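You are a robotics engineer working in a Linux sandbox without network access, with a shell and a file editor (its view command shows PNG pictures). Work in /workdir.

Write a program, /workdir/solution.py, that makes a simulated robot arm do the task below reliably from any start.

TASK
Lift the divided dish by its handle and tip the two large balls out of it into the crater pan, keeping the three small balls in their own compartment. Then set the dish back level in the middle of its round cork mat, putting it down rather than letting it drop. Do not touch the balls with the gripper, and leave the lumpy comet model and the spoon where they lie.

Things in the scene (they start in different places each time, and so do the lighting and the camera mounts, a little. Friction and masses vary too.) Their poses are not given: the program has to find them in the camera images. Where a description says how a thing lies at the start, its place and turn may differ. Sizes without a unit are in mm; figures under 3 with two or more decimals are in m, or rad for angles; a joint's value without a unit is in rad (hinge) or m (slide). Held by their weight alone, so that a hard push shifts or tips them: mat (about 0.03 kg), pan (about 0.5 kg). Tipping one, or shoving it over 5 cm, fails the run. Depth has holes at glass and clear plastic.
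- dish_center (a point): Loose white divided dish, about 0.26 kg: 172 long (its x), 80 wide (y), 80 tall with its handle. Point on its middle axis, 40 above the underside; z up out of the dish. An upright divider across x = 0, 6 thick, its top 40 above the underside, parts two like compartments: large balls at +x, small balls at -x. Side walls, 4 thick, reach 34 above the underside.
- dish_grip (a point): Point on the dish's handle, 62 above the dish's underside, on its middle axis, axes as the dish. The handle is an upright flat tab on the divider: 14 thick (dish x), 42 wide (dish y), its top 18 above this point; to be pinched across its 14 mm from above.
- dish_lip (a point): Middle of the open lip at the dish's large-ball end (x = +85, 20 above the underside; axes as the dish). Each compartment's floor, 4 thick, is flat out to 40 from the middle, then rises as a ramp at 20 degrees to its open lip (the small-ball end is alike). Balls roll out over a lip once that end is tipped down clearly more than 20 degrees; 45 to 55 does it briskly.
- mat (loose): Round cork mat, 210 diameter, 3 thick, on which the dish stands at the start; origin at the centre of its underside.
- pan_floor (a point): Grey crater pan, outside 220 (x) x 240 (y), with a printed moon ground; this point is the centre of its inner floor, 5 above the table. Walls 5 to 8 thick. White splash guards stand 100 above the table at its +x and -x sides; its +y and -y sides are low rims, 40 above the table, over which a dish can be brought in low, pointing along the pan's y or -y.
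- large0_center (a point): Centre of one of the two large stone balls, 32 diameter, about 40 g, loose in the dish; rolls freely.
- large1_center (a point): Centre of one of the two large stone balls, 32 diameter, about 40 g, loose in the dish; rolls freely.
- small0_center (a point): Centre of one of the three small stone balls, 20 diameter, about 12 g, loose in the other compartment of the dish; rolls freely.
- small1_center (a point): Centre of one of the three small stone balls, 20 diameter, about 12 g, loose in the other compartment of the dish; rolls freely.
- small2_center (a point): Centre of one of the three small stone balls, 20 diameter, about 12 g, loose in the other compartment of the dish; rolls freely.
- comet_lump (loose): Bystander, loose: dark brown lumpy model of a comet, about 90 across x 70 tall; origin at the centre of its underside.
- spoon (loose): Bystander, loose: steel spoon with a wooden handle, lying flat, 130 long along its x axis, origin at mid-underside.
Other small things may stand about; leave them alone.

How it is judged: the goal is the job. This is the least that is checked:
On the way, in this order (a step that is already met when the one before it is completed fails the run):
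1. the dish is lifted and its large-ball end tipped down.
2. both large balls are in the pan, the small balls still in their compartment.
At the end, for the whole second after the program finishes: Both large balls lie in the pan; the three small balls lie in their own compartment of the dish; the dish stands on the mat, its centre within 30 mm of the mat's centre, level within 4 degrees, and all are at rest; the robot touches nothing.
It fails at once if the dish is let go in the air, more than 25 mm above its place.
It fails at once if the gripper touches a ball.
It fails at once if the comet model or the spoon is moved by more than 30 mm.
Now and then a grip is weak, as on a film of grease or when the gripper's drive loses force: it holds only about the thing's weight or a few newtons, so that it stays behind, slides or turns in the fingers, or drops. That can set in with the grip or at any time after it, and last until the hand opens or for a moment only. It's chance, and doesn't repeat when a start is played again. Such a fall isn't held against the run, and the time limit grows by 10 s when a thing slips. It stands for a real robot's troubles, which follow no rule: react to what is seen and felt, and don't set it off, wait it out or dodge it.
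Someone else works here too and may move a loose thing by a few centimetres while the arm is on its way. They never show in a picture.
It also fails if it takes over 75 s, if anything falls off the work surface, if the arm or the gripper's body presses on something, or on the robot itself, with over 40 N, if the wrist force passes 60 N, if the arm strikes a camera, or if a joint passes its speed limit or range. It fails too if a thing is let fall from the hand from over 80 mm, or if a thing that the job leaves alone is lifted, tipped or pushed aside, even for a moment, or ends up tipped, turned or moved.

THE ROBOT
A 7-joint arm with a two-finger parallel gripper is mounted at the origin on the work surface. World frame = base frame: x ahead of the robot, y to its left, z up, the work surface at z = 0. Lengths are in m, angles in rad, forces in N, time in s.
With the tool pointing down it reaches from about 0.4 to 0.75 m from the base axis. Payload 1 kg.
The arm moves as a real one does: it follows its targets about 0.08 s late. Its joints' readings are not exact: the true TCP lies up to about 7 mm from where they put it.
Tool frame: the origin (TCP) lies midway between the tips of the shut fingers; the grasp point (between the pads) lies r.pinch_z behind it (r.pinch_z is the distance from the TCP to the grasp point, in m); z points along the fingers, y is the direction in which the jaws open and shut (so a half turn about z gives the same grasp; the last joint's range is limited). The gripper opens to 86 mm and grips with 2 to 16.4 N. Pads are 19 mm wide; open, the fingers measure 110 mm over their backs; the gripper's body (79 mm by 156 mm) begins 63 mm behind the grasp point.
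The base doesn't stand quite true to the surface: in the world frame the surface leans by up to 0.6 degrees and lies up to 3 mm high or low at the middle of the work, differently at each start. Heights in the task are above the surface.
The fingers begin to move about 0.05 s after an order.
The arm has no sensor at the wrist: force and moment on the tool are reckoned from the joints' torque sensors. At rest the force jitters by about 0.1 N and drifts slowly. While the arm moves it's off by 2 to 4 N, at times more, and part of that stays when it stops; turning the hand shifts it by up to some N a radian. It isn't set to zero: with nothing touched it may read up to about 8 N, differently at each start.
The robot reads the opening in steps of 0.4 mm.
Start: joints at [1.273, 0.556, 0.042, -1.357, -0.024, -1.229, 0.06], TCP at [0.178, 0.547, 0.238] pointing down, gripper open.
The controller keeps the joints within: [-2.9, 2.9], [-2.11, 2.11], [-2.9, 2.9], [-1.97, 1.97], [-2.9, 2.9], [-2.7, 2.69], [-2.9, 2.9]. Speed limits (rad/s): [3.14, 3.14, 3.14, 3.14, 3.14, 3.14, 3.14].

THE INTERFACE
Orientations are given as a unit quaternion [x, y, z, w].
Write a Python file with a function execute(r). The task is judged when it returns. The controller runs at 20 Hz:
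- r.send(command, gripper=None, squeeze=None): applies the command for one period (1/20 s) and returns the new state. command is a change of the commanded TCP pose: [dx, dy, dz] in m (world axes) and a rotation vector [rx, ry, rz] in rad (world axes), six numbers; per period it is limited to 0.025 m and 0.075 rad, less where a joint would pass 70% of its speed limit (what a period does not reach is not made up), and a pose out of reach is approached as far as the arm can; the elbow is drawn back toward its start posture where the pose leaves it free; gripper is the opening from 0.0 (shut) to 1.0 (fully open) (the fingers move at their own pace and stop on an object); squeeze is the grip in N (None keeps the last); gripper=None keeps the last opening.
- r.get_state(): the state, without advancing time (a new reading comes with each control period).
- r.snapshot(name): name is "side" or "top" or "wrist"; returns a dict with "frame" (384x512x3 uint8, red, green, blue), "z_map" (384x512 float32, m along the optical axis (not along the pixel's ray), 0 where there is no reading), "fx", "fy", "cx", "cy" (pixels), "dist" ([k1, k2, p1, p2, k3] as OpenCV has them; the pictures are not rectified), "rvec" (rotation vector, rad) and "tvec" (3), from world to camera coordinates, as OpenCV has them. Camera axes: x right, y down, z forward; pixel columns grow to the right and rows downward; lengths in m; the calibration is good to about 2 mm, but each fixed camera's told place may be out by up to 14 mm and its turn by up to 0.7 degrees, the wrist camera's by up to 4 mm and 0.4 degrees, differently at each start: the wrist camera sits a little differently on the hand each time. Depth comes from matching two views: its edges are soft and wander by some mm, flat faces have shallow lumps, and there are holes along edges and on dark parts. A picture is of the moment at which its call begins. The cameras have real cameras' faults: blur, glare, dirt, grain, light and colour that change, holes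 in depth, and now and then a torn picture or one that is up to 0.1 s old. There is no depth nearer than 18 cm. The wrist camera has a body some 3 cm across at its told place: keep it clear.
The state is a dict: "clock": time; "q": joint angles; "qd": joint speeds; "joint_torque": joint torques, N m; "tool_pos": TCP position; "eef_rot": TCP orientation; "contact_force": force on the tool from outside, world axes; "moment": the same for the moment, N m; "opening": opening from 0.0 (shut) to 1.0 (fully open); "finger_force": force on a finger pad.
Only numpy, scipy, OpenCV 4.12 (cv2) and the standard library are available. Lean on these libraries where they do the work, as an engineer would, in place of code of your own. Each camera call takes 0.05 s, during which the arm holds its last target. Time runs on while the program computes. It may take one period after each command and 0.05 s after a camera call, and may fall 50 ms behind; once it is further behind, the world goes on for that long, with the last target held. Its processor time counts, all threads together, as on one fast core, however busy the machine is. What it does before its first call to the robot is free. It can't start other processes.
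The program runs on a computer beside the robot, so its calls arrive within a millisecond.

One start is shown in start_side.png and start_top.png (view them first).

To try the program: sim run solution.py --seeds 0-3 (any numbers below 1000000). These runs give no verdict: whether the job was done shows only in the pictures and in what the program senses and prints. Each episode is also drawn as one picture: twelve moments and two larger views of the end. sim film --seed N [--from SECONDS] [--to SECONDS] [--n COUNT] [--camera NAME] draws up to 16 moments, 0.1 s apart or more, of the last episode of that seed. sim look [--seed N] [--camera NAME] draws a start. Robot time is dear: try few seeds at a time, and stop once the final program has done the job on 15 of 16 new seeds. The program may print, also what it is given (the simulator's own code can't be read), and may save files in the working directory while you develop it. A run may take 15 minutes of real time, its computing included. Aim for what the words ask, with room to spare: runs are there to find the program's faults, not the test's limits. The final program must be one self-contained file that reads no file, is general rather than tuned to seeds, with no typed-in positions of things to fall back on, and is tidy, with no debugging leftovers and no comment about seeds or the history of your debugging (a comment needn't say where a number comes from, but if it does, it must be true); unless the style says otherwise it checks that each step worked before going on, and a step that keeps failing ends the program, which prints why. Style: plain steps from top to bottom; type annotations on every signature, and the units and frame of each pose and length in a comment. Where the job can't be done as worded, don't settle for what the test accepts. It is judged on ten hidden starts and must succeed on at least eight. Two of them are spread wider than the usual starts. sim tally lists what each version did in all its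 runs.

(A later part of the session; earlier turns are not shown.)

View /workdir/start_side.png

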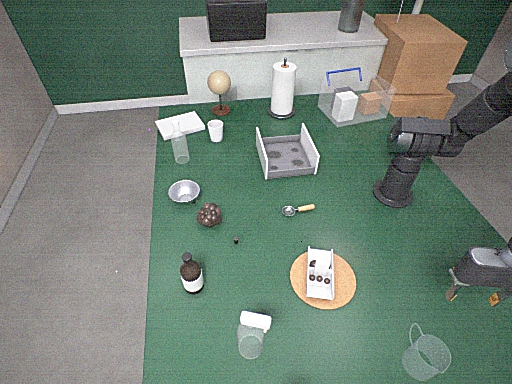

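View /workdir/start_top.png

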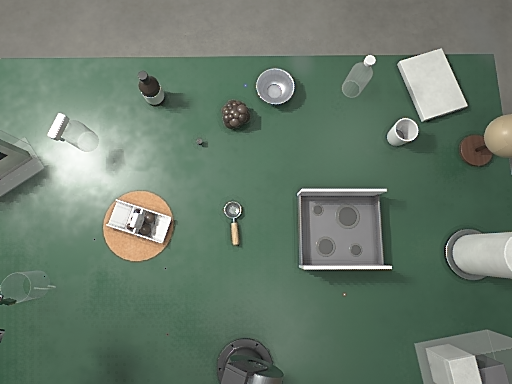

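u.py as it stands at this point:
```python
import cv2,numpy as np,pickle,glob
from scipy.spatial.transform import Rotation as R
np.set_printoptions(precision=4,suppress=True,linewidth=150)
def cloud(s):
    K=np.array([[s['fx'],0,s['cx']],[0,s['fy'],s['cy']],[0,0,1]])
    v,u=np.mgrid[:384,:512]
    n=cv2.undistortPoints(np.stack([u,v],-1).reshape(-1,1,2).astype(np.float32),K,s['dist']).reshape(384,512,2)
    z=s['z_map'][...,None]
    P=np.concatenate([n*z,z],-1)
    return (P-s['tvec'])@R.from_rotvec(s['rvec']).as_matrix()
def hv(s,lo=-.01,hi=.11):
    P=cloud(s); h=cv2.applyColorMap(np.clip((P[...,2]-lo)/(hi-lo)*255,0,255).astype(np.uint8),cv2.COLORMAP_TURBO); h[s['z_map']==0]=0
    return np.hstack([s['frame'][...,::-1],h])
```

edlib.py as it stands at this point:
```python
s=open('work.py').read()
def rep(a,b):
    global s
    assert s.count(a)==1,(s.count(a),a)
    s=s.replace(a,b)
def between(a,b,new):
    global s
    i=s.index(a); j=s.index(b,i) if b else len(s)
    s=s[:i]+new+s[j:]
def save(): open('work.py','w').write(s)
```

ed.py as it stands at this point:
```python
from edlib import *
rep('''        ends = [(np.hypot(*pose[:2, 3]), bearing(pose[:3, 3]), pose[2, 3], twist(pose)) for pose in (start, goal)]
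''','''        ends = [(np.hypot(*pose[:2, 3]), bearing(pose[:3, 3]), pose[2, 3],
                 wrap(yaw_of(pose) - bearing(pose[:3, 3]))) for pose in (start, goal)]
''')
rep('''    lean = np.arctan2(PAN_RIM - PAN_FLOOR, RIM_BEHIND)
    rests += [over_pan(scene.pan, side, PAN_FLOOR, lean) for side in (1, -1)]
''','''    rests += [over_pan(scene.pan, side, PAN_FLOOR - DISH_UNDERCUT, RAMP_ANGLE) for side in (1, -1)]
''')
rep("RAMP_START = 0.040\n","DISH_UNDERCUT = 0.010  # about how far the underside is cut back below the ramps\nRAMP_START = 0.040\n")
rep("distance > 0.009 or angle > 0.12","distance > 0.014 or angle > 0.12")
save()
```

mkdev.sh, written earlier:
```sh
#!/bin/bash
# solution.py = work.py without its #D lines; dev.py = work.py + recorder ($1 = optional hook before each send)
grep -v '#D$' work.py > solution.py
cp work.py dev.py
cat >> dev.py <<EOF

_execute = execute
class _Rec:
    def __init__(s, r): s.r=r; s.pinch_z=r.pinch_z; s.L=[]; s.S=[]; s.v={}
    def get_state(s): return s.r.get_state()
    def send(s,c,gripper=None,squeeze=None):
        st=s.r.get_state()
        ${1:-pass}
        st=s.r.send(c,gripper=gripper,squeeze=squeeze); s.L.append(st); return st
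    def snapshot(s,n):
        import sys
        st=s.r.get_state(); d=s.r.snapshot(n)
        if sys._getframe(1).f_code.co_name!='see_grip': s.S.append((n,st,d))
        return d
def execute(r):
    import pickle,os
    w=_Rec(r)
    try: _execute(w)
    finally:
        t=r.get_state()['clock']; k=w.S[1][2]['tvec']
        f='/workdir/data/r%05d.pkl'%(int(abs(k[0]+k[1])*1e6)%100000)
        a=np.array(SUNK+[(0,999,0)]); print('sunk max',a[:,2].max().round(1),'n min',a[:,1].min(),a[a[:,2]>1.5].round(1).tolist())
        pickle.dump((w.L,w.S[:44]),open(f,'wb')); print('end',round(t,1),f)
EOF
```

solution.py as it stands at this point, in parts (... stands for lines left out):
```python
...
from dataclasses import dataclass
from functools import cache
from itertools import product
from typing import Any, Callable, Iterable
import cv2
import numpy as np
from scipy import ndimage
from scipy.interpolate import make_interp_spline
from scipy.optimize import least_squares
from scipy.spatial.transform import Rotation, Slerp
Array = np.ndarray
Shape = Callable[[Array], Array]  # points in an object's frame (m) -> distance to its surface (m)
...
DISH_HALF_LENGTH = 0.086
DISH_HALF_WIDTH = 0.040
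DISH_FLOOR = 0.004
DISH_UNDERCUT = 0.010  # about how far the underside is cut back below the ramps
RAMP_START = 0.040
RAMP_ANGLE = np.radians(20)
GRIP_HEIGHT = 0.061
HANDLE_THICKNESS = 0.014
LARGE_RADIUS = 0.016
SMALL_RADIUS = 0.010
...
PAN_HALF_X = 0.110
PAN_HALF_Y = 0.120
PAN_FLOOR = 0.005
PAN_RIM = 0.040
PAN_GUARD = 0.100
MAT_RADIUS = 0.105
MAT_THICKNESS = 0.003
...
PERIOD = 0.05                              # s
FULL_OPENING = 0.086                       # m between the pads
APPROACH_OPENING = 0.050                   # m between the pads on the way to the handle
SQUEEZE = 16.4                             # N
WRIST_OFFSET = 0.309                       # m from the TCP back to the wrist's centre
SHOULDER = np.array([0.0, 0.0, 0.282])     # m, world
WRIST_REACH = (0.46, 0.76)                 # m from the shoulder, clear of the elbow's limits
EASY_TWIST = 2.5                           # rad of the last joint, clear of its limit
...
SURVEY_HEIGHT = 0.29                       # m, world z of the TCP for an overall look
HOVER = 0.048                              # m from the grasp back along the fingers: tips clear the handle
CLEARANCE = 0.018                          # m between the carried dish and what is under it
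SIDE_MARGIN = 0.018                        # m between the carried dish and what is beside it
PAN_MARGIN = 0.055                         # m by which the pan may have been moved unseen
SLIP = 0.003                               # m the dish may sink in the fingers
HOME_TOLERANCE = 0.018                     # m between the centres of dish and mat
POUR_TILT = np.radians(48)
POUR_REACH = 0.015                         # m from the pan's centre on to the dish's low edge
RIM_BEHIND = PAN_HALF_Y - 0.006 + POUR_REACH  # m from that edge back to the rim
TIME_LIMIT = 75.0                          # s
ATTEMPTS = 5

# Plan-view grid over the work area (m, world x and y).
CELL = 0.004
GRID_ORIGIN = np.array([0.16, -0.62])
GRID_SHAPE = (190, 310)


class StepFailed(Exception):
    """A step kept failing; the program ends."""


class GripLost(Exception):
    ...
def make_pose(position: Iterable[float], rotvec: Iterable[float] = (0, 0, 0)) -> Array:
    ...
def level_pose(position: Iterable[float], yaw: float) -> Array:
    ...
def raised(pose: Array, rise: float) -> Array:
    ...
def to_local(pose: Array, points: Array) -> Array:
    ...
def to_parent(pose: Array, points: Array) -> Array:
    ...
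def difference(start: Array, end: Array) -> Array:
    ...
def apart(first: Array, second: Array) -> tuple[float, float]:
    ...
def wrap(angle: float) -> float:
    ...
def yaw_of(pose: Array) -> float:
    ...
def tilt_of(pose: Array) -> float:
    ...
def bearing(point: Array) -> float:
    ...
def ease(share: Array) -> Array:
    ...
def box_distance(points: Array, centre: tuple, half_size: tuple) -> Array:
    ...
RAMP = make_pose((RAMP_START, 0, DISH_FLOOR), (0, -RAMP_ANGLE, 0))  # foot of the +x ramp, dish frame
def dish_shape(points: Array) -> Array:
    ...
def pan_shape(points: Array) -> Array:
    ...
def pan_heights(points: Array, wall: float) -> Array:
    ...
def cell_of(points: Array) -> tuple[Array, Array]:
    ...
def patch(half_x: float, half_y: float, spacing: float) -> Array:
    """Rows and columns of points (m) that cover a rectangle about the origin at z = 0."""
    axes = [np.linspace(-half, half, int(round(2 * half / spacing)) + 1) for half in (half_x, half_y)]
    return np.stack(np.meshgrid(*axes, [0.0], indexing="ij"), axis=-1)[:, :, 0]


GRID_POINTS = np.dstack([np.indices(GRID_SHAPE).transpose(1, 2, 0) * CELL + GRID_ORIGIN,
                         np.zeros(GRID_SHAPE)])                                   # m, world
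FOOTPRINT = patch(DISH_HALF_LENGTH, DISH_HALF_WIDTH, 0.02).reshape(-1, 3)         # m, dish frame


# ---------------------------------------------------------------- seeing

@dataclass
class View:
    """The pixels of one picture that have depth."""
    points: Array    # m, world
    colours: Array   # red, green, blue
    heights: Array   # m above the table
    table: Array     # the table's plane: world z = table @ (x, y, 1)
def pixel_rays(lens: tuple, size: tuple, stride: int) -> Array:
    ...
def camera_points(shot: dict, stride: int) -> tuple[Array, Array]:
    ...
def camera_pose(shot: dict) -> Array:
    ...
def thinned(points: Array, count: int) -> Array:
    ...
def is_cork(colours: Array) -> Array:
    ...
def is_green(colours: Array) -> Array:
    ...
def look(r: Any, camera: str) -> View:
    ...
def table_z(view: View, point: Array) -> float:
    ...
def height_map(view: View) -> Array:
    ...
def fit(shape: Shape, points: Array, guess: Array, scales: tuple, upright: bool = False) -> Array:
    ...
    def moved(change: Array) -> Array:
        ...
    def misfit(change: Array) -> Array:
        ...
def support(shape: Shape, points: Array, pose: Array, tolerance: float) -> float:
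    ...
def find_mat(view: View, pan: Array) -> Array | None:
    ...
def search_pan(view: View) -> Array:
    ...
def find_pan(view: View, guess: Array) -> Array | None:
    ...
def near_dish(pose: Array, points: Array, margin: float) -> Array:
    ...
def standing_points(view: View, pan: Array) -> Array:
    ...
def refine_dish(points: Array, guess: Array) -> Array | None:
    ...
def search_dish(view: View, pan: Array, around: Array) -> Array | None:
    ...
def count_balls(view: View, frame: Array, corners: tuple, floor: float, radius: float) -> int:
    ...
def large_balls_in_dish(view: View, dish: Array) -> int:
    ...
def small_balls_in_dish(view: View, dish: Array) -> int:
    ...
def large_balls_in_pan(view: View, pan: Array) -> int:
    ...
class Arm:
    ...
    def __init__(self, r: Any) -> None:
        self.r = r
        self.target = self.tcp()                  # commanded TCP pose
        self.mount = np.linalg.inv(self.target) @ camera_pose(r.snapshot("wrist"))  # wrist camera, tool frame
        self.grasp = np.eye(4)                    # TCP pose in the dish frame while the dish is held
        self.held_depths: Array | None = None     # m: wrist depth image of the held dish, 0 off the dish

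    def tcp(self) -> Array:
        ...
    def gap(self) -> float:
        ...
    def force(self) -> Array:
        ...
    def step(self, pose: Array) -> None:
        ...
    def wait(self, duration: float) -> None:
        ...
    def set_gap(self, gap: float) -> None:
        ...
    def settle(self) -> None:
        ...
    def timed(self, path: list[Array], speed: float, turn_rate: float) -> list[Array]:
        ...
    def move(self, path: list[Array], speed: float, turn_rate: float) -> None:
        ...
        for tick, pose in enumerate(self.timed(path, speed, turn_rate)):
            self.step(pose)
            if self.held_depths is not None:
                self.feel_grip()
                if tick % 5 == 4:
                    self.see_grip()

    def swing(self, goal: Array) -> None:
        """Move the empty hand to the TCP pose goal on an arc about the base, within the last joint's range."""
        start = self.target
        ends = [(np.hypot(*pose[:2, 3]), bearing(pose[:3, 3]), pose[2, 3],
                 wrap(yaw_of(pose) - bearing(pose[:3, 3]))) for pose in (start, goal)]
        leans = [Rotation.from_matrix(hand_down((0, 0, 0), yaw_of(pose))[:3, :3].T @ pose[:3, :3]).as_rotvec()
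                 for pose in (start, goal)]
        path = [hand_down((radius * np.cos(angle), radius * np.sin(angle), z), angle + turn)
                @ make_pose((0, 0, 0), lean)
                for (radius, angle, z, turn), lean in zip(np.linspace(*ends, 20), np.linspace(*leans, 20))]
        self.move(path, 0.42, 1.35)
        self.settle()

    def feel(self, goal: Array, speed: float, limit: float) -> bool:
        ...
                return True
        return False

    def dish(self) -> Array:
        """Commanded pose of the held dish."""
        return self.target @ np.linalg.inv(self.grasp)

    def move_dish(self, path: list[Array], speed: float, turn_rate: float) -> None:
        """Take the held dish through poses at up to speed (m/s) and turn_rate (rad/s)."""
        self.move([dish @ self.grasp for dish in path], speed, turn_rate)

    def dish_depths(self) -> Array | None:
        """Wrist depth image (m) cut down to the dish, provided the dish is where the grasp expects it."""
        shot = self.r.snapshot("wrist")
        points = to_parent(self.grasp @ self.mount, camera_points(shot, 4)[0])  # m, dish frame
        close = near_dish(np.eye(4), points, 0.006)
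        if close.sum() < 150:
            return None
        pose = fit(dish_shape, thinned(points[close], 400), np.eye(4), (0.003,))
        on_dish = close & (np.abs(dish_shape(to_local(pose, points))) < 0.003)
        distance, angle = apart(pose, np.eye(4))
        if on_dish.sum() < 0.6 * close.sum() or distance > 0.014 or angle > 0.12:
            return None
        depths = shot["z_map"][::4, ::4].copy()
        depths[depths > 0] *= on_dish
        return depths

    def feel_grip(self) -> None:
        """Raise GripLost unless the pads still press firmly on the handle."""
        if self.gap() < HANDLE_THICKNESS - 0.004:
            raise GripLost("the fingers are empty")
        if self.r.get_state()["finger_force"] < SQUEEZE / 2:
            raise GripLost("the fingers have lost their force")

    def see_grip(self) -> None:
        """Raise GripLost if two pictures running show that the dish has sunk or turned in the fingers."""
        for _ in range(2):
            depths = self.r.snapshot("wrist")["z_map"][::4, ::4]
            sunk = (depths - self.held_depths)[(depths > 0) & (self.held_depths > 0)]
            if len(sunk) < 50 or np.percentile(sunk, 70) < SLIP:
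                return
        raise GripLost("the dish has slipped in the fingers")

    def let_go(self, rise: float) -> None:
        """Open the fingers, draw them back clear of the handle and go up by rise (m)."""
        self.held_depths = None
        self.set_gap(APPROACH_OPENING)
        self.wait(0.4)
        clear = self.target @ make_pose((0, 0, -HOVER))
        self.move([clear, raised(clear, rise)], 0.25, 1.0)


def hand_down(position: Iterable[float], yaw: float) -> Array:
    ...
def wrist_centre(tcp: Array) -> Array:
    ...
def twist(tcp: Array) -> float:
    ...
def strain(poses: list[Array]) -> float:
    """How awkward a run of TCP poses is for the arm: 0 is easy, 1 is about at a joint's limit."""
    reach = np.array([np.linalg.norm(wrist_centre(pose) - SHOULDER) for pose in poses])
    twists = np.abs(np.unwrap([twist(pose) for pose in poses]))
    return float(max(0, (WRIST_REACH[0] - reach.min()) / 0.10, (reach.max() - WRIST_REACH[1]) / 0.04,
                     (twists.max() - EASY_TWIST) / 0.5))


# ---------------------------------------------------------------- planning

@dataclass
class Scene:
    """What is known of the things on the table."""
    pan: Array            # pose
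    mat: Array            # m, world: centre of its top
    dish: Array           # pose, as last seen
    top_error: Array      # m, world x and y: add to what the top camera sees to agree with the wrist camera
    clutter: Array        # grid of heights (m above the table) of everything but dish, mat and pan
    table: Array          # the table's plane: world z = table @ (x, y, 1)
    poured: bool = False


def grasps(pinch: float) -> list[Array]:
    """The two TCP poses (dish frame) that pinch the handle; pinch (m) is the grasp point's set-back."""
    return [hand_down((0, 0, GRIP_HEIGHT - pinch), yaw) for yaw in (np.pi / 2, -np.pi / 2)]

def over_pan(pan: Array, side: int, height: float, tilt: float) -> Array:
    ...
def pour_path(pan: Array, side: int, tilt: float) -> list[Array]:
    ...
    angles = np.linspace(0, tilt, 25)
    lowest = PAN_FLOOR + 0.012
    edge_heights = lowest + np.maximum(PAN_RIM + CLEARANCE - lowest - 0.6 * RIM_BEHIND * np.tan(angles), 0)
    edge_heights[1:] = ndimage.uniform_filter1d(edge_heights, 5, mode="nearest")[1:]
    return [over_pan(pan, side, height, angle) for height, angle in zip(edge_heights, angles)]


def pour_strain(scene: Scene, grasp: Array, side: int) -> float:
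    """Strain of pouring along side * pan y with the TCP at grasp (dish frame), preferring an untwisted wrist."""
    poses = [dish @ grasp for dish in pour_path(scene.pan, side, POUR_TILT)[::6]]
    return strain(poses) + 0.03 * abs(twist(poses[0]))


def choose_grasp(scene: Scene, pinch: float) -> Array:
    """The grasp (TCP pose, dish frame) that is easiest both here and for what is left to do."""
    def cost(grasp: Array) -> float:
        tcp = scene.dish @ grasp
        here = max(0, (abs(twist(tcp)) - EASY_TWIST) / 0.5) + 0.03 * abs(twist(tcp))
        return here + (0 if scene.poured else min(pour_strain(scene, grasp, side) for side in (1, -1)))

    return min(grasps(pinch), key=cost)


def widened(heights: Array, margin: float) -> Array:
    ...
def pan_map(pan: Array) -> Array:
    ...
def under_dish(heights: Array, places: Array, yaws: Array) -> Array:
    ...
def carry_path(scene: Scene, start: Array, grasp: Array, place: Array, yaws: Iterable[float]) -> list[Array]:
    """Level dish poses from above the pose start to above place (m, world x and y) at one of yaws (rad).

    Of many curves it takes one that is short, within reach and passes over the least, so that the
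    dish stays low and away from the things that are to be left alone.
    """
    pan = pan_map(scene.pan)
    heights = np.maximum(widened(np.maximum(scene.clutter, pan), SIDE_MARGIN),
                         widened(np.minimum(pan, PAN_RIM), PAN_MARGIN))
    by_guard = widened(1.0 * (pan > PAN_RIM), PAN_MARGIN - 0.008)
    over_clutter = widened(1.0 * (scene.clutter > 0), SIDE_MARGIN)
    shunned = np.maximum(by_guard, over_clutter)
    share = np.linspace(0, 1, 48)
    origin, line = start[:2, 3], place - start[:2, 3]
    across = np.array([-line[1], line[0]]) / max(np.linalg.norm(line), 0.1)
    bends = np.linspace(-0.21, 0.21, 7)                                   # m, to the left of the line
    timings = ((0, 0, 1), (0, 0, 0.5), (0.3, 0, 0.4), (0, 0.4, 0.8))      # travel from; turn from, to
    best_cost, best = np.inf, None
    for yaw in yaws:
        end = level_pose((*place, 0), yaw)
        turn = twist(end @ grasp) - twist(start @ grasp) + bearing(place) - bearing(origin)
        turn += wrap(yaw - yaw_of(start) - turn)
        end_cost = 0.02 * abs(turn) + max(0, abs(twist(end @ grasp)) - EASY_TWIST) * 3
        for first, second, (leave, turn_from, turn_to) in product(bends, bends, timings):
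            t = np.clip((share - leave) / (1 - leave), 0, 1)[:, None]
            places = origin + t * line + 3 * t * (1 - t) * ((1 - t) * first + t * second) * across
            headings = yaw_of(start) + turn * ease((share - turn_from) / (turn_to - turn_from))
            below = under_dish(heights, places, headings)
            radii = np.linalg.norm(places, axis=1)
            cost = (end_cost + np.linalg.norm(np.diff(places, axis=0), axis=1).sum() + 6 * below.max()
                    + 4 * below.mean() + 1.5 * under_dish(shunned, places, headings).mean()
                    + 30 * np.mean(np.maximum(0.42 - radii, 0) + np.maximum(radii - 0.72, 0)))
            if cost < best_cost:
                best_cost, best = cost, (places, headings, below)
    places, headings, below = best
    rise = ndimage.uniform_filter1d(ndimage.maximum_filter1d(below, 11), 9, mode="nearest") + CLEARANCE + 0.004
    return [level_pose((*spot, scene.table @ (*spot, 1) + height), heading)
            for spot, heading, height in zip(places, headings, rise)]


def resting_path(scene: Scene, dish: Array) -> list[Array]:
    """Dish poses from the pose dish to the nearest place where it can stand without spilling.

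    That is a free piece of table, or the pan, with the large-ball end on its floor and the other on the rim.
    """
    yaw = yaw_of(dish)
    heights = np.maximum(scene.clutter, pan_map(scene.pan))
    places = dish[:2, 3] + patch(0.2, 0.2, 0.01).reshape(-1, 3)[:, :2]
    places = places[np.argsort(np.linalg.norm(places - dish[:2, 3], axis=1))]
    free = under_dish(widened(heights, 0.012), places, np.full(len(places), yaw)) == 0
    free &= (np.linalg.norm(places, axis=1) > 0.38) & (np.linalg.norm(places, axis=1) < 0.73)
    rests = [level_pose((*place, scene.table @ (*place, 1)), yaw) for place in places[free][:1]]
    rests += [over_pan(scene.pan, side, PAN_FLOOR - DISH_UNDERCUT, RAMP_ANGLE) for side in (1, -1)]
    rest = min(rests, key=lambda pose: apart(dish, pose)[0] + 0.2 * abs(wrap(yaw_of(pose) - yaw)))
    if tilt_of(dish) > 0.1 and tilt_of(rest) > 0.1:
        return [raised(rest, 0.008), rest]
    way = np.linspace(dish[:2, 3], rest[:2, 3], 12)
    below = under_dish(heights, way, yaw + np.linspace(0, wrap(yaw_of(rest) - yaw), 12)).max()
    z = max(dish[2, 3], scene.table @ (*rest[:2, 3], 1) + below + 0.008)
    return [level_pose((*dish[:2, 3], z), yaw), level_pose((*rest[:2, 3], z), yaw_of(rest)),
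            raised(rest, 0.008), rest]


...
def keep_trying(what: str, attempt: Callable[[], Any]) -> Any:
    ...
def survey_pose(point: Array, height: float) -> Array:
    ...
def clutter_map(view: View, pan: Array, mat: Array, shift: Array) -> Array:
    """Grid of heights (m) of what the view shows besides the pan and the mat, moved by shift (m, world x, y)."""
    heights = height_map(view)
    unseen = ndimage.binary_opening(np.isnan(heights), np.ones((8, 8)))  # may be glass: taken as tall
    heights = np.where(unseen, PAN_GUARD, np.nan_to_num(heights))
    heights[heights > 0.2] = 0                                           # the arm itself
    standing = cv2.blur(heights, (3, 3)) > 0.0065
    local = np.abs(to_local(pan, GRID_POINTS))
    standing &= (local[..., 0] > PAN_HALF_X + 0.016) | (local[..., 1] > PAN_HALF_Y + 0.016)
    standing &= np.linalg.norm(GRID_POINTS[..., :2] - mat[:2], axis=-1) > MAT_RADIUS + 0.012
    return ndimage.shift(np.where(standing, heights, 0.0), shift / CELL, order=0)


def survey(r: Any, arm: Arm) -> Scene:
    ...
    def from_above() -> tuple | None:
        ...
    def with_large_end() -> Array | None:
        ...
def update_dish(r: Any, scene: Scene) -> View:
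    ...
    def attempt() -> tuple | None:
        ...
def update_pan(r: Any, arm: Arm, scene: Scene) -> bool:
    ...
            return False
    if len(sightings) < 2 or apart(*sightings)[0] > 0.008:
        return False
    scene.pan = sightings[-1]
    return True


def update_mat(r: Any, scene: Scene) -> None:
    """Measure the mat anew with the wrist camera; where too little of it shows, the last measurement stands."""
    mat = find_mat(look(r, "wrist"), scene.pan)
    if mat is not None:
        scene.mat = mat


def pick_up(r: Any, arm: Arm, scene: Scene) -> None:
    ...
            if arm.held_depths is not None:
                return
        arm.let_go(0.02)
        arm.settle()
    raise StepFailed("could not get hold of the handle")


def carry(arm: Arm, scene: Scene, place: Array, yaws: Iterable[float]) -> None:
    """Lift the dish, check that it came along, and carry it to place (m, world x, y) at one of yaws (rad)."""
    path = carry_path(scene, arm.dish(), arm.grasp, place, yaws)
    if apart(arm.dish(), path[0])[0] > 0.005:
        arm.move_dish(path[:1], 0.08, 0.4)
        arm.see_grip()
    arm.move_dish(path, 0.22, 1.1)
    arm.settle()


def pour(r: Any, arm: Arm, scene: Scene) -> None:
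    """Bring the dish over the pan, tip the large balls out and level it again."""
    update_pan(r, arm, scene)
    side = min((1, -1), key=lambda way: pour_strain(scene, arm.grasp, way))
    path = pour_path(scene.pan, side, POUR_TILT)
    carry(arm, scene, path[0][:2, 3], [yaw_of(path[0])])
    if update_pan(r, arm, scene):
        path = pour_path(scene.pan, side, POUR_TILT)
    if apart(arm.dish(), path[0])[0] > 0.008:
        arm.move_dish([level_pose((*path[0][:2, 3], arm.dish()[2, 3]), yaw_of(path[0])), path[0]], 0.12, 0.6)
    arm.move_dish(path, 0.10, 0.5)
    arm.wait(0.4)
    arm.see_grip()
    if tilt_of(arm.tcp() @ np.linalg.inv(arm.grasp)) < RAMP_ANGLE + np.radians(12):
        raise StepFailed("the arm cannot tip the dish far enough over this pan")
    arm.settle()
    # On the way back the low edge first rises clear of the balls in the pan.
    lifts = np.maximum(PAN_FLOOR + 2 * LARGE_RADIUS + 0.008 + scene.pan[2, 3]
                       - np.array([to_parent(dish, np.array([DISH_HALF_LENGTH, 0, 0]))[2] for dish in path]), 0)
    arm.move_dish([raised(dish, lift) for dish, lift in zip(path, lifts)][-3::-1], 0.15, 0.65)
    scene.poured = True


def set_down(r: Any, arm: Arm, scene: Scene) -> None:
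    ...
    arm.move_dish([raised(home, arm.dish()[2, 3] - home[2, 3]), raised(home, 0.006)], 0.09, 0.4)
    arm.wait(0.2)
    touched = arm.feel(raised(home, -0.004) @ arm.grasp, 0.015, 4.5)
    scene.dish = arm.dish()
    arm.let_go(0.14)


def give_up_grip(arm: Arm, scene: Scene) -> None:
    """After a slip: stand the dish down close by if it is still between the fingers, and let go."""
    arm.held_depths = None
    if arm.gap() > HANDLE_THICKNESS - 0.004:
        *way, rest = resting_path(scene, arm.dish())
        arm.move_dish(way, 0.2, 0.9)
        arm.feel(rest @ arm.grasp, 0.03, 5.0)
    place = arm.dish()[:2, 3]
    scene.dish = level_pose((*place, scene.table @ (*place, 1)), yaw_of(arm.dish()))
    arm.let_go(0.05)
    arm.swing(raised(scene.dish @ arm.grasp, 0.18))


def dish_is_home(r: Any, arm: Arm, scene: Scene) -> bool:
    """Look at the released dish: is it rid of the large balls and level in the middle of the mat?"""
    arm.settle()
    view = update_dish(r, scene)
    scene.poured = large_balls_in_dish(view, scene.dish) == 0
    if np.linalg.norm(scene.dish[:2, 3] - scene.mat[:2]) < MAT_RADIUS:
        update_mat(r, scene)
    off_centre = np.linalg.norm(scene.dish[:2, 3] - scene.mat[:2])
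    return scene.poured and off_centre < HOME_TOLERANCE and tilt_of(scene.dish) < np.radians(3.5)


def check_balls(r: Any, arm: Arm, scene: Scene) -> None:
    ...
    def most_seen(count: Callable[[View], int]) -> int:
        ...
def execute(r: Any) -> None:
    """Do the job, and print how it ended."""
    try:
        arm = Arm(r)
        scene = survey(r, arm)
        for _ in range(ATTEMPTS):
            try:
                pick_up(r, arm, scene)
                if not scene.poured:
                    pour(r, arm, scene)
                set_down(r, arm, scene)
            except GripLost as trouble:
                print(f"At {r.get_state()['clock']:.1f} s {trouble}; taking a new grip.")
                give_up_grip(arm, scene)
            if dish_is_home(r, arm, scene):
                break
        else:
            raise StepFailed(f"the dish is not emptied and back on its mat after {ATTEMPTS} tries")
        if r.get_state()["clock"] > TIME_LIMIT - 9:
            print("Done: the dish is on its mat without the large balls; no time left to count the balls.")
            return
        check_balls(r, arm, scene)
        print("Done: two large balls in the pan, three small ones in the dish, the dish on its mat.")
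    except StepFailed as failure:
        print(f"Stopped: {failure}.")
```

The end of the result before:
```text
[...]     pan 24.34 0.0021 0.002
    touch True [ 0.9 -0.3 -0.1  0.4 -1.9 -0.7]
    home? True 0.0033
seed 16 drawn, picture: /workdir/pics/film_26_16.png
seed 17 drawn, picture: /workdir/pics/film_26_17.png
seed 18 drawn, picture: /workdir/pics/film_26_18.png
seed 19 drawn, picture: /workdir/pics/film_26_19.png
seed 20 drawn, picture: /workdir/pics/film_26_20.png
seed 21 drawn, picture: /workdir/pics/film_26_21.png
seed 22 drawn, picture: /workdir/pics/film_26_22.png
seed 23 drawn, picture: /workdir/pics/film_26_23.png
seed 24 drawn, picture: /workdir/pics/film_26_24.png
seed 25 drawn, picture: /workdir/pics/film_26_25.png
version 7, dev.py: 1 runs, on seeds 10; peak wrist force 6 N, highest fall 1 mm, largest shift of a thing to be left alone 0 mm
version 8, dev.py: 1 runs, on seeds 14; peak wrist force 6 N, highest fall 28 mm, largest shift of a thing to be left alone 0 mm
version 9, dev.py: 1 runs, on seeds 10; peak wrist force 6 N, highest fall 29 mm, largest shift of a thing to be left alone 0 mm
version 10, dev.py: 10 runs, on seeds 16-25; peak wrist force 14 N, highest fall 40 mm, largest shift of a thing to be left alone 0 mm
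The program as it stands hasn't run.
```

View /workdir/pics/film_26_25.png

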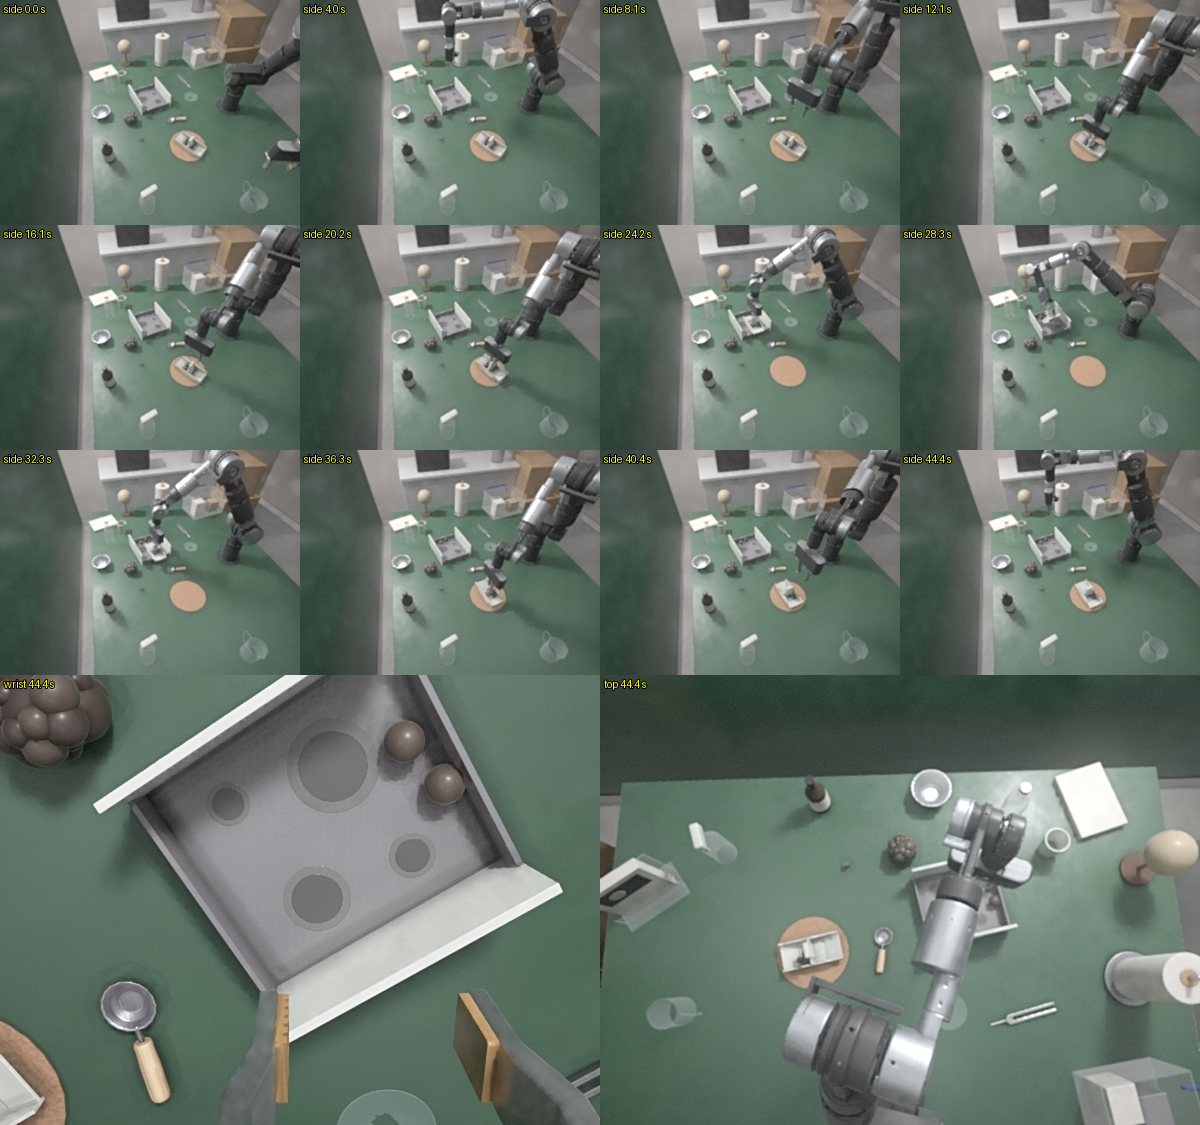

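```bash
cd /workdir; cat > off3.py <<'E'
from u import *
import work as S,re
class Fake:
    def __init__(s,d): s.d=d
    def snapshot(s,n): return s.d
def tcp(s): return S.make_pose(s['tool_pos'],R.from_quat(s['eef_rot']).as_rotvec())
txt=open('log1.txt').read().split('\nseed ')
ims=[]
for t in txt[:10]:
    f=re.search(r'/workdir/data/\S+',t).group(0);L,X=pickle.load(open(f,'rb'))
    tops=[(s,d) for n,s,d in X if n=='top'];v=S.look(Fake(tops[0][1]),'');p=S.find_pan(v,S.search_pan(v));m=S.find_mat(v,p)
    err=np.array(re.search(r'survey .*?\].*?\] \[(.*?)\]',t).group(1).split(),float)
    q=S.find_pan(S.look(Fake(tops[-1][1]),''),p)
    mv=re.search(r'moved (\d+) mm at (\S+) s',t)
    cl=S.clutter_map(v,p,m,err);im=cv2.applyColorMap(np.clip(np.maximum(cl,S.pan_map(S.make_pose((*err,0))@p))*2000,0,255).astype(np.uint8),cv2.COLORMAP_TURBO)
    H=[s for s in L if s['finger_force']>5];G=np.linalg.inv(S.grasps(.0115)[0])
    for s in H[::8]:
        c=S.cell_of(S.to_parent(tcp(s)@G,S.FOOTPRINT[[0,4,-1,-5]]));cv2.polylines(im,[np.c_[c[1],c[0]].astype(np.int32)],True,(255,255,255))
    ims.append(cv2.resize(im[::-1,::-1],None,fx=1.6,fy=1.6))
    # change detector
    d0=tops[2][1];P=cloud(d0);loc=S.to_local(p,P.reshape(-1,3));w=((S.pan_shape(loc)<.006)&(loc[:,2]>.03)).reshape(384,512)&(d0['z_map']>0)
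    dd=(tops[-1][1]['z_map']-d0['z_map'])[w];dd=dd[dd>-.02];d1=(tops[1][1]['z_map']-d0['z_map'])[w];d1=d1[d1>-.02]
    out=[w.sum(),len(dd),np.mean(dd>.02).round(2),np.mean(d1>.02).round(2)]
    if mv:
        tm=float(mv.group(2));s=min(L,key=lambda s:abs(s['clock']-tm));out+=['moved',mv.group(1),np.linalg.norm(s['tool_pos'][:2]-p[:2,3]-err).round(3)]
    print(t[:7],*out)
P=cloud(tops[0][1]);z=P[...,2]*(tops[0][1]['z_map']>0)
n,lab=cv2.connectedComponents((z>.11).astype(np.uint8))
for i in range(1,n):
    Q=P[lab==i]
    if len(Q)>20:print(Q.min(0),Q.max(0))
cv2.imwrite('m.png',np.vstack([np.hstack(ims[i:i+3]) for i in (0,3,6)]))
E
python3 off3.py
```

View /workdir/m.png

```text
seed 16 697 671 0.98 0.01 moved 20 0.252
17: ran 1024 466 0.01 0.01
18: ran 1063 359 0.98 0.01 moved 35 0.19
19: ran 1182 1029 0.0 0.0
20: ran 718 506 0.93 0.01 moved 26 0.247
21: ran 1078 508 0.02 0.02
22: ran 820 191 0.0 0.0
23: ran 1037 433 0.96 0.01 moved 27 0.276
24: ran 1042 821 0.94 0.04 moved 35 0.258
25: ran 1002 594 0.05 0.02
[0.8216 0.1877 0.1101] [0.8599 0.2312 0.1608]
[ 0.7763 -0.3942  0.1331] [ 0.8257 -0.349   0.1956]
[0.649  0.4728 0.1123] [0.7387 0.5374 0.1918]
[ 0.5584 -0.7691  0.111 ] [ 0.685  -0.6723  0.2184]
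[0.5558 0.6359 0.1101] [0.6406 0.7014 0.1884]
[ 0.2377 -0.7017  0.1101] [ 0.3557 -0.6162  0.2584]
[0.0915 0.4887 0.1212] [0.2441 0.6379 0.3709]
[ 0.0058 -0.0866  0.1107] [0.0967 0.0586 0.3635]
[-0.0489 -0.6796  0.1105] [ 0.0483 -0.5148  0.1504]
```

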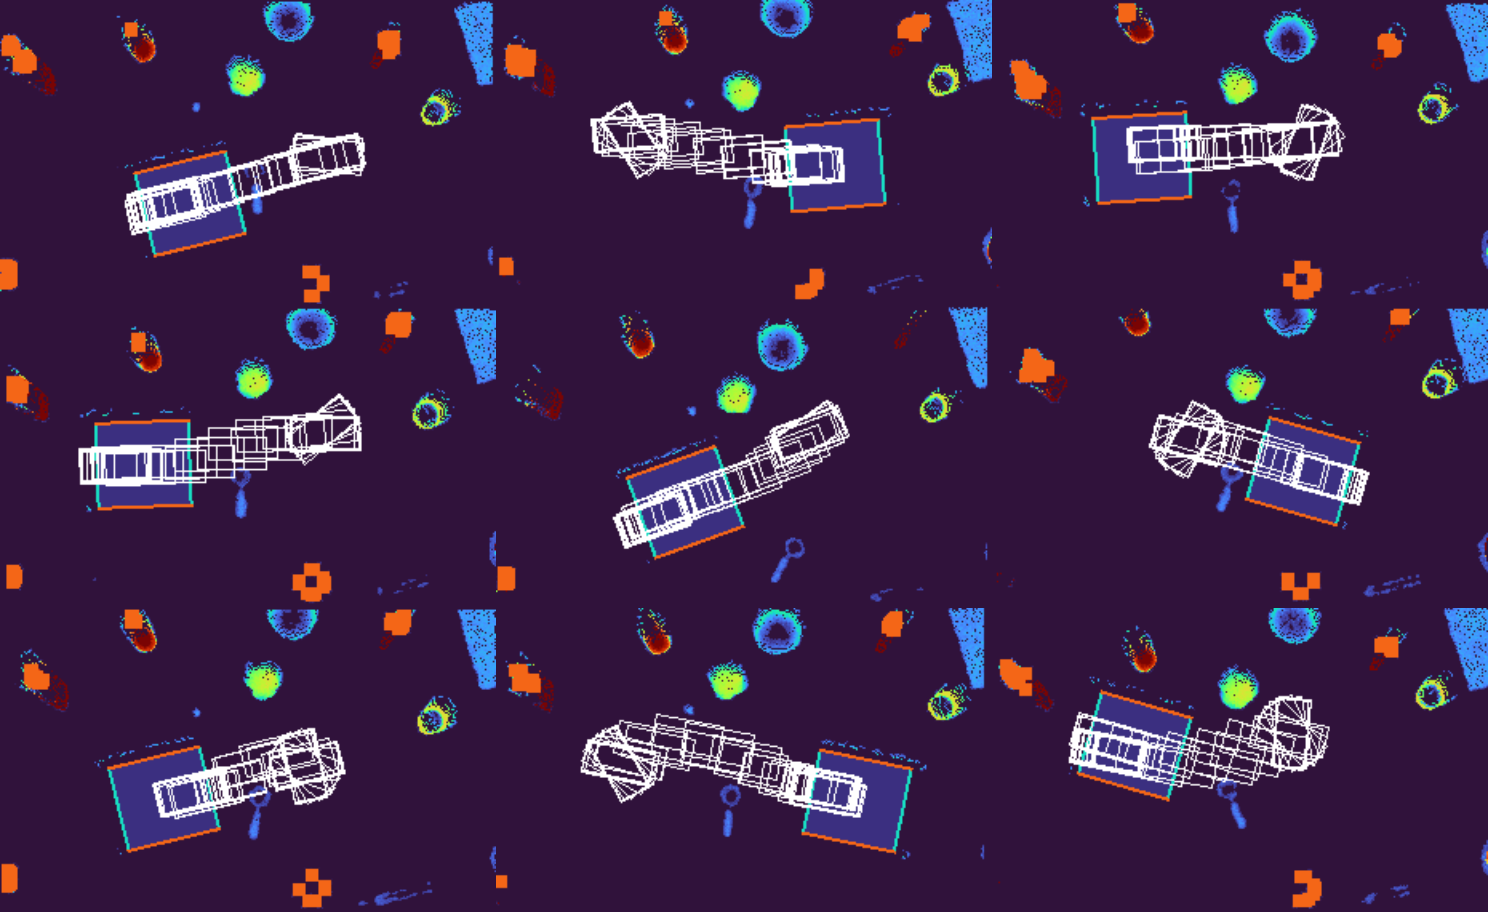

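```bash
cd /workdir; cat > ed.py <<'E'
from edlib import *
rep("np.array([0.16, -0.62])","np.array([0.16, -0.76])")
rep("(190, 310)","(190, 380)")
rep("heights[heights > 0.2] = 0  ","heights[heights > 0.3] = 0  ")
rep('''# m, dish frame


# ---------------------------------------------------------------- seeing''','''# m, dish frame
HAND_OUTLINE = np.vstack([patch(0.04, 0.08, 0.02).reshape(-1, 3) - (0, 0, back)
                          for back in np.linspace(0.075, 0.35, 12)])              # m, tool frame


# ---------------------------------------------------------------- seeing''')
between("def pour_strain(","def choose_grasp(",'''def pour_strain(scene: Scene, grasp: Array, side: int) -> float:
    """Strain of pouring along side * pan y with the TCP at grasp (dish frame); clutter by the hand adds 1."""
    poses = [dish @ grasp for dish in pour_path(scene.pan, side, POUR_TILT)[::6]]
    hand = to_parent(poses[-1], HAND_OUTLINE)
    crowded = np.any(widened(scene.clutter, SIDE_MARGIN)[cell_of(hand)] + CLEARANCE > hand[:, 2])
    return strain(poses) + float(crowded) + 0.03 * abs(twist(poses[0]))


''')
between("    def move(","    def swing(",'''    def move(self, path: list[Array], speed: float, turn_rate: float,
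             alarm: Callable[[], bool] | None = None) -> bool:
        """Follow TCP poses at up to speed (m/s) and turn_rate (rad/s); False if alarm cut the move short."""
        for tick, pose in enumerate(self.timed(path, speed, turn_rate)):
            self.step(pose)
            if self.held_depths is not None:
                self.feel_grip()
                if tick % 5 == 4:
                    self.see_grip()
            if alarm is not None and tick % 5 == 2 and alarm():
                return False
        return True

''')
rep('''    def move_dish(self, path: list[Array], speed: float, turn_rate: float) -> None:
        """Take the held dish through poses at up to speed (m/s) and turn_rate (rad/s)."""
        self.move([dish @ self.grasp for dish in path], speed, turn_rate)
''','''    def move_dish(self, path: list[Array], speed: float, turn_rate: float,
                  alarm: Callable[[], bool] | None = None) -> bool:
        """As move, but through poses of the held dish."""
        return self.move([dish @ self.grasp for dish in path], speed, turn_rate, alarm)
''')
rep('''0 off the dish
''','''0 off the dish
        self.sunk = 0.0                           # m the dish was last seen to have slid down the fingers
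''')
between("    def see_grip(","    def let_go(",'''    def see_grip(self) -> None:
        """Raise GripLost if two pictures running show that the dish has sunk or turned in the fingers."""
        for _ in range(2):
            depths = self.r.snapshot("wrist")["z_map"][::4, ::4]
            changes = (depths - self.held_depths)[(depths > 0) & (self.held_depths > 0)]
            self.sunk = float(np.percentile(changes, 70)) if len(changes) > 50 else 0.0
            SUNK.append((self.r.get_state()["clock"], len(changes), self.sunk * 1000))#D
            if self.sunk < SLIP:
                return
        raise GripLost("the dish has slipped in the fingers")

''')
rep("        self.held_depths = None\n        self.set_gap","        self.held_depths, self.sunk = None, 0.0\n        self.set_gap")
rep('''    poured: bool = False
''','''    poured: bool = False

    def ground(self, place: Array) -> float:
        """World z (m) of the table, or of the mat where it lies, at place (m, world x and y)."""
        on_mat = np.linalg.norm(place - self.mat[:2]) < MAT_RADIUS + RAMP_START
        return float(self.table @ (*place, 1) + MAT_THICKNESS * on_mat)
''')
rep("level_pose((*spot, scene.table @ (*spot, 1) + height), heading)","level_pose((*spot, scene.table @ (*spot, 1) + height), heading)")
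rep("level_pose((*place, scene.table @ (*place, 1)), yaw) for place","level_pose((*place, scene.ground(place)), yaw) for place")
rep('''def resting_path(scene: Scene, dish: Array) -> list[Array]:
    """Dish poses from the pose dish to the nearest place where it can stand without spilling.

    That is a free piece of table, or the pan, with the large-ball end on its floor and the other on the rim.
''','''def resting_path(scene: Scene, dish: Array, sunk: float) -> list[Array]:
    """Dish poses from the pose dish to the nearest place where it can stand without spilling.

    That is a free piece of table, or the pan, with the large-ball end on its floor and the other on the rim.
    The way there allows for the dish hanging lower by sunk (m).
''')
rep("z = max(dish[2, 3], scene.table @ (*rest[:2, 3], 1) + below + 0.008)","z = max(dish[2, 3], scene.ground(rest[:2, 3]) + below + sunk + 0.008)")
rep('''def update_mat(''','''def pan_alarm(r: Any, scene: Scene) -> Callable[[], bool]:
    """A quick test, by the top camera, of whether the pan's walls have left the places they are in now."""
    shot = r.snapshot("top")
    points = to_parent(camera_pose(shot), camera_points(shot, 1)[0]) + (*scene.top_error, 0)
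    local = to_local(scene.pan, points)
    walls = np.zeros(shot["z_map"].shape, bool)
    walls[shot["z_map"] > 0] = (np.abs(local[:, :2]) < (PAN_HALF_X + 0.005, PAN_HALF_Y + 0.005)).all(axis=1) \\
        & (local[:, 2] > 0.033) & (local[:, 2] < PAN_GUARD + 0.02)

    def alarm() -> bool:
        changes = (r.snapshot("top")["z_map"] - shot["z_map"])[walls]
        unhidden = changes[changes > -0.02]
        if len(unhidden): ALARM.append(round(float(np.mean(unhidden > 0.02)), 2))#D
        return len(unhidden) > 100 and np.mean(unhidden > 0.02) > 0.25

    return alarm


def update_mat(''')
rep("SUNK = [];","ALARM = []; SUNK = [];")
between("def carry(","    arm.move_dish(path, 0.10, 0.5)",'''def carry(arm: Arm, scene: Scene, place: Array, yaws: Iterable[float],
          alarm: Callable[[], bool] | None = None) -> bool:
    """Lift the dish, check that it came along, and carry it to place (m, world x, y) at one of yaws (rad).

    Returns False if alarm stopped it on the way.
    """
    path = carry_path(scene, arm.dish(), arm.grasp, place, yaws)
    print("carry", round(arm.r.get_state()["clock"], 2), np.array([p[2, 3] * 1000 for p in path[::4]]).round())#D
    if apart(arm.dish(), path[0])[0] > 0.005:
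        arm.move_dish(path[:1], 0.08, 0.4)
        arm.see_grip()
    arrived = arm.move_dish(path, 0.24, 1.2, alarm)
    arm.settle()
    print("arrived", arrived, max(ALARM + [0]), ALARM[-3:]); ALARM.clear()#D
    return arrived


def bring_to_pan(r: Any, arm: Arm, scene: Scene) -> list[Array]:
    """Carry the dish in over a low rim, following the pan if it is moved; returns the dish poses for pouring."""
    update_pan(r, arm, scene)
    side = min((1, -1), key=lambda way: pour_strain(scene, arm.grasp, way))
    print("side", side, round(pour_strain(scene, arm.grasp, side), 2))#D
    for _ in range(ATTEMPTS):
        path = pour_path(scene.pan, side, POUR_TILT)
        arrived = carry(arm, scene, path[0][:2, 3], [yaw_of(path[0])], pan_alarm(r, scene))
        pan_moved = update_pan(r, arm, scene)
        if arrived and not pan_moved:
            return path
    raise StepFailed("the pan does not stay in its place")


def pour(arm: Arm, scene: Scene, path: list[Array]) -> None:
    """Tip the dish along the dish poses of path, let the large balls roll out and level it again."""
''')
rep('print("tilted", round(r.get_state()["clock"], 2), r.get_state()','print("tilted", round(arm.r.get_state()["clock"], 2), arm.r.get_state()')
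rep("                    pour(r, arm, scene)\n","                    pour(arm, scene, bring_to_pan(r, arm, scene))\n")
between("def give_up_grip(","def dish_is_home(",'''def give_up_grip(arm: Arm, scene: Scene) -> None:
    """After a slip: stand the dish down close by if it still hangs in the fingers, let go and back off."""
    arm.held_depths = None
    dish = arm.dish()
    landed = tilt_of(dish) < 0.1 and dish[2, 3] - arm.sunk < scene.ground(dish[:2, 3]) + 0.004
    if arm.gap() > HANDLE_THICKNESS - 0.004 and not landed:
        *way, rest = resting_path(scene, dish, max(arm.sunk, 0.0))
        print("rest", arm.dish()[:3, 3].round(3), rest[:3, 3].round(3), round(tilt_of(rest), 2), arm.sunk)#D
        arm.move_dish(way, 0.2, 0.9)
        arm.feel(rest @ arm.grasp, 0.02, 5.0)
    place = arm.dish()[:2, 3]
    scene.dish = level_pose((*place, scene.ground(place)), yaw_of(arm.dish()))
    arm.let_go(0.05)
    arm.swing(raised(scene.dish @ arm.grasp, 0.18))


''')
save()
E
python3 ed.py; rm data/r*
F='^seed.*: |peaks|Done|Stopped|At |sunk|unseen|None|Error|pan end|side|arrived|rest|home|File|^ +pan [0-9]'
./mkdev.sh; sim run dev.py --seeds 26-27 | grep -E "$F"
# momentary loss: fingers eased off the handle for 0.25 s, at low carry height and while tipped
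cat > hook2.txt <<'E'
s.v.setdefault('t0',None); s.v['t0']=st['clock'] if s.v['t0'] is None and st['finger_force']>10 else s.v['t0']; u=-1 if s.v['t0'] is None else st['clock']-s.v['t0']-DELAY; s.v['n']=s.v.get('n',0)+(u>0); gripper={1:0.18,4:0.0}.get(s.v['n'],gripper)
E
for p in "18 3.0" "20 10.3"; do set -- $p; ./mkdev.sh "$(sed s/DELAY/$2/ hook2.txt)"; sed -i 's/\["finger_force"\] < SQUEEZE \/ 2/["finger_force"] < -1/' dev.py;  sim run dev.py --seeds $1 | grep -E "$F| dish "; done
```

```text
seed 26: ran (46.07 s, 0.97 s of it while the program computed)
  peaks (forces smoothed over 0.04 s; joint_speed as a share of its limit): {'wrist_N': 5.55, 'joint_speed': 0.33}
    pan 13.41 0.0014 0.003
    side 1 0.01
    arrived True 0.03 [0.0, 0.0, 0.0]
    pan 24.01 0.0006 0.006
    arrived True 0 []
    home? True 0.0042
    pan end (0.0010553174081791023, 0.0008094388245461956)
    Done: two large balls in the pan, three small ones in the dish, the dish on its mat.
    sunk max 0.6 n min 999.0 []
seed 27: ran (44.12 s, 0.97 s of it while the program computed)
  peaks (forces smoothed over 0.04 s; joint_speed as a share of its limit): {'wrist_N': 6.43, 'joint_speed': 0.37}; upsets: ['pan was moved 32 mm at 19.2 s']
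    pan 12.44 0.0004 0.0
    side -1 0.02
    arrived False 0.98 [0.02, 0.02, 0.98]
    pan 19.84 0.0321 0.001
    pan 19.89 0.0323 0.004
    arrived True 0.04 [0.02, 0.01, 0.04]
    pan 23.44 0.0007 0.008
    arrived True 0 []
    home? True 0.0048
    pan end (0.002203928031342629, 0.03632509234974272)
    Done: two large balls in the pan, three small ones in the dish, the dish on its mat.
    sunk max 0.7 n min 999.0 []
seed 26 drawn, picture: /workdir/pics/film_28_26.png
seed 27 drawn, picture: /workdir/pics/film_28_27.png
seed 18: ran (16.67 s, 0.62 s of it while the program computed)
  peaks (forces smoothed over 0.04 s; joint_speed as a share of its limit): {'wrist_N': 6.68, 'joint_speed': 0.37}
    dish 8.01 [ 0.5602 -0.1692  0.0058] 2.841 0.009
    dish 8.78 [ 0.5611 -0.1696  0.0059] 2.842 0.004
    pan 10.72 0.0009 0.012
    side 1 0.01
    At 12.2 s the dish has slipped in the fingers; taking a new grip.
    rest [ 0.561 -0.17   0.025] [ 0.561 -0.17   0.006] 0.0 0.005987957119941711
    Stopped: could not find the dish.
    sunk max 6.0 n min 999.0 [[12.2, 2836.0, 6.0], [12.2, 2851.0, 6.0]]
seed 18 drawn, picture: /workdir/pics/film_29_18.png
seed 20: ran (43.31 s, 1.51 s of it while the program computed)
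  peaks (forces smoothed over 0.04 s; joint_speed as a share of its limit): {'wrist_N': 6.73, 'joint_speed': 0.31}; upsets: ['pan was moved 26 mm at 12.6 s']
    dish 7.28 [ 0.5911 -0.1627  0.0047] -0.947 0.007
    dish 8.07 [ 0.5914 -0.163   0.0046] -0.947 0.009
    pan 10.02 0.0021 0.008
    side -1 0.0
    arrived False 0.9 [0.02, 0.02, 0.9]
    pan 13.02 0.0273 0.004
    pan 13.07 0.0268 0.001
    arrived True 0.09 [0.06, 0.09, 0.06]
    pan 16.52 0.0007 0.005
    At 26.5 s the dish has slipped in the fingers; taking a new grip.
    rest [ 0.537 -0.112  0.048] [ 0.537 -0.112  0.004] 0.0 0.0036120847798883915
    dish 29.91 [ 0.537  -0.1126  0.0042] -1.23 0.014
    home? True 0.0752
    dish 30.97 [ 0.5383 -0.1131  0.0042] -1.23 0.013
    dish 31.74 [ 0.5388 -0.1134  0.0042] -1.23 0.011
    arrived True 0 []
    dish 39.36 [ 0.5942 -0.1678  0.0048] -1.229 0.012
    home? True 0.0044
    pan end (0.001254007663875565, 0.0020572236857790286)
    Done: two large balls in the pan, three small ones in the dish, the dish on its mat.
    sunk max 3.7 n min 999.0 [[20.5, 2587.0, 2.4], [21.0, 2564.0, 2.5], [21.3, 2582.0, 2.4], [21.6, 2591.0, 2.4], [21.9, 2700.0, 1.7], [22.2, 2706.0, 1.7], [22.5, 2708.0, 1.6], [22.8, 2723.0, 1.6], [23.1, 2699.0, 1.6], [23.4, 2731.0, 1.6], [24.0, 2716.0, 1.6], [24.3, 2702.0, 1.6], [24.6, 2697.0, 1.6], [24.9, 2700.0, 1.6], [25.2, 2691.0, 1.6], [25.5, 2702.0, 1.6], [25.8, 2697.0, 1.7], [26.1, 2665.0, 2.1], [26.4, 2585.0, 3.7], [26.5, 2582.0, 3.6]]
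seed 20 drawn, picture: /workdir/pics/film_30_20.png
```

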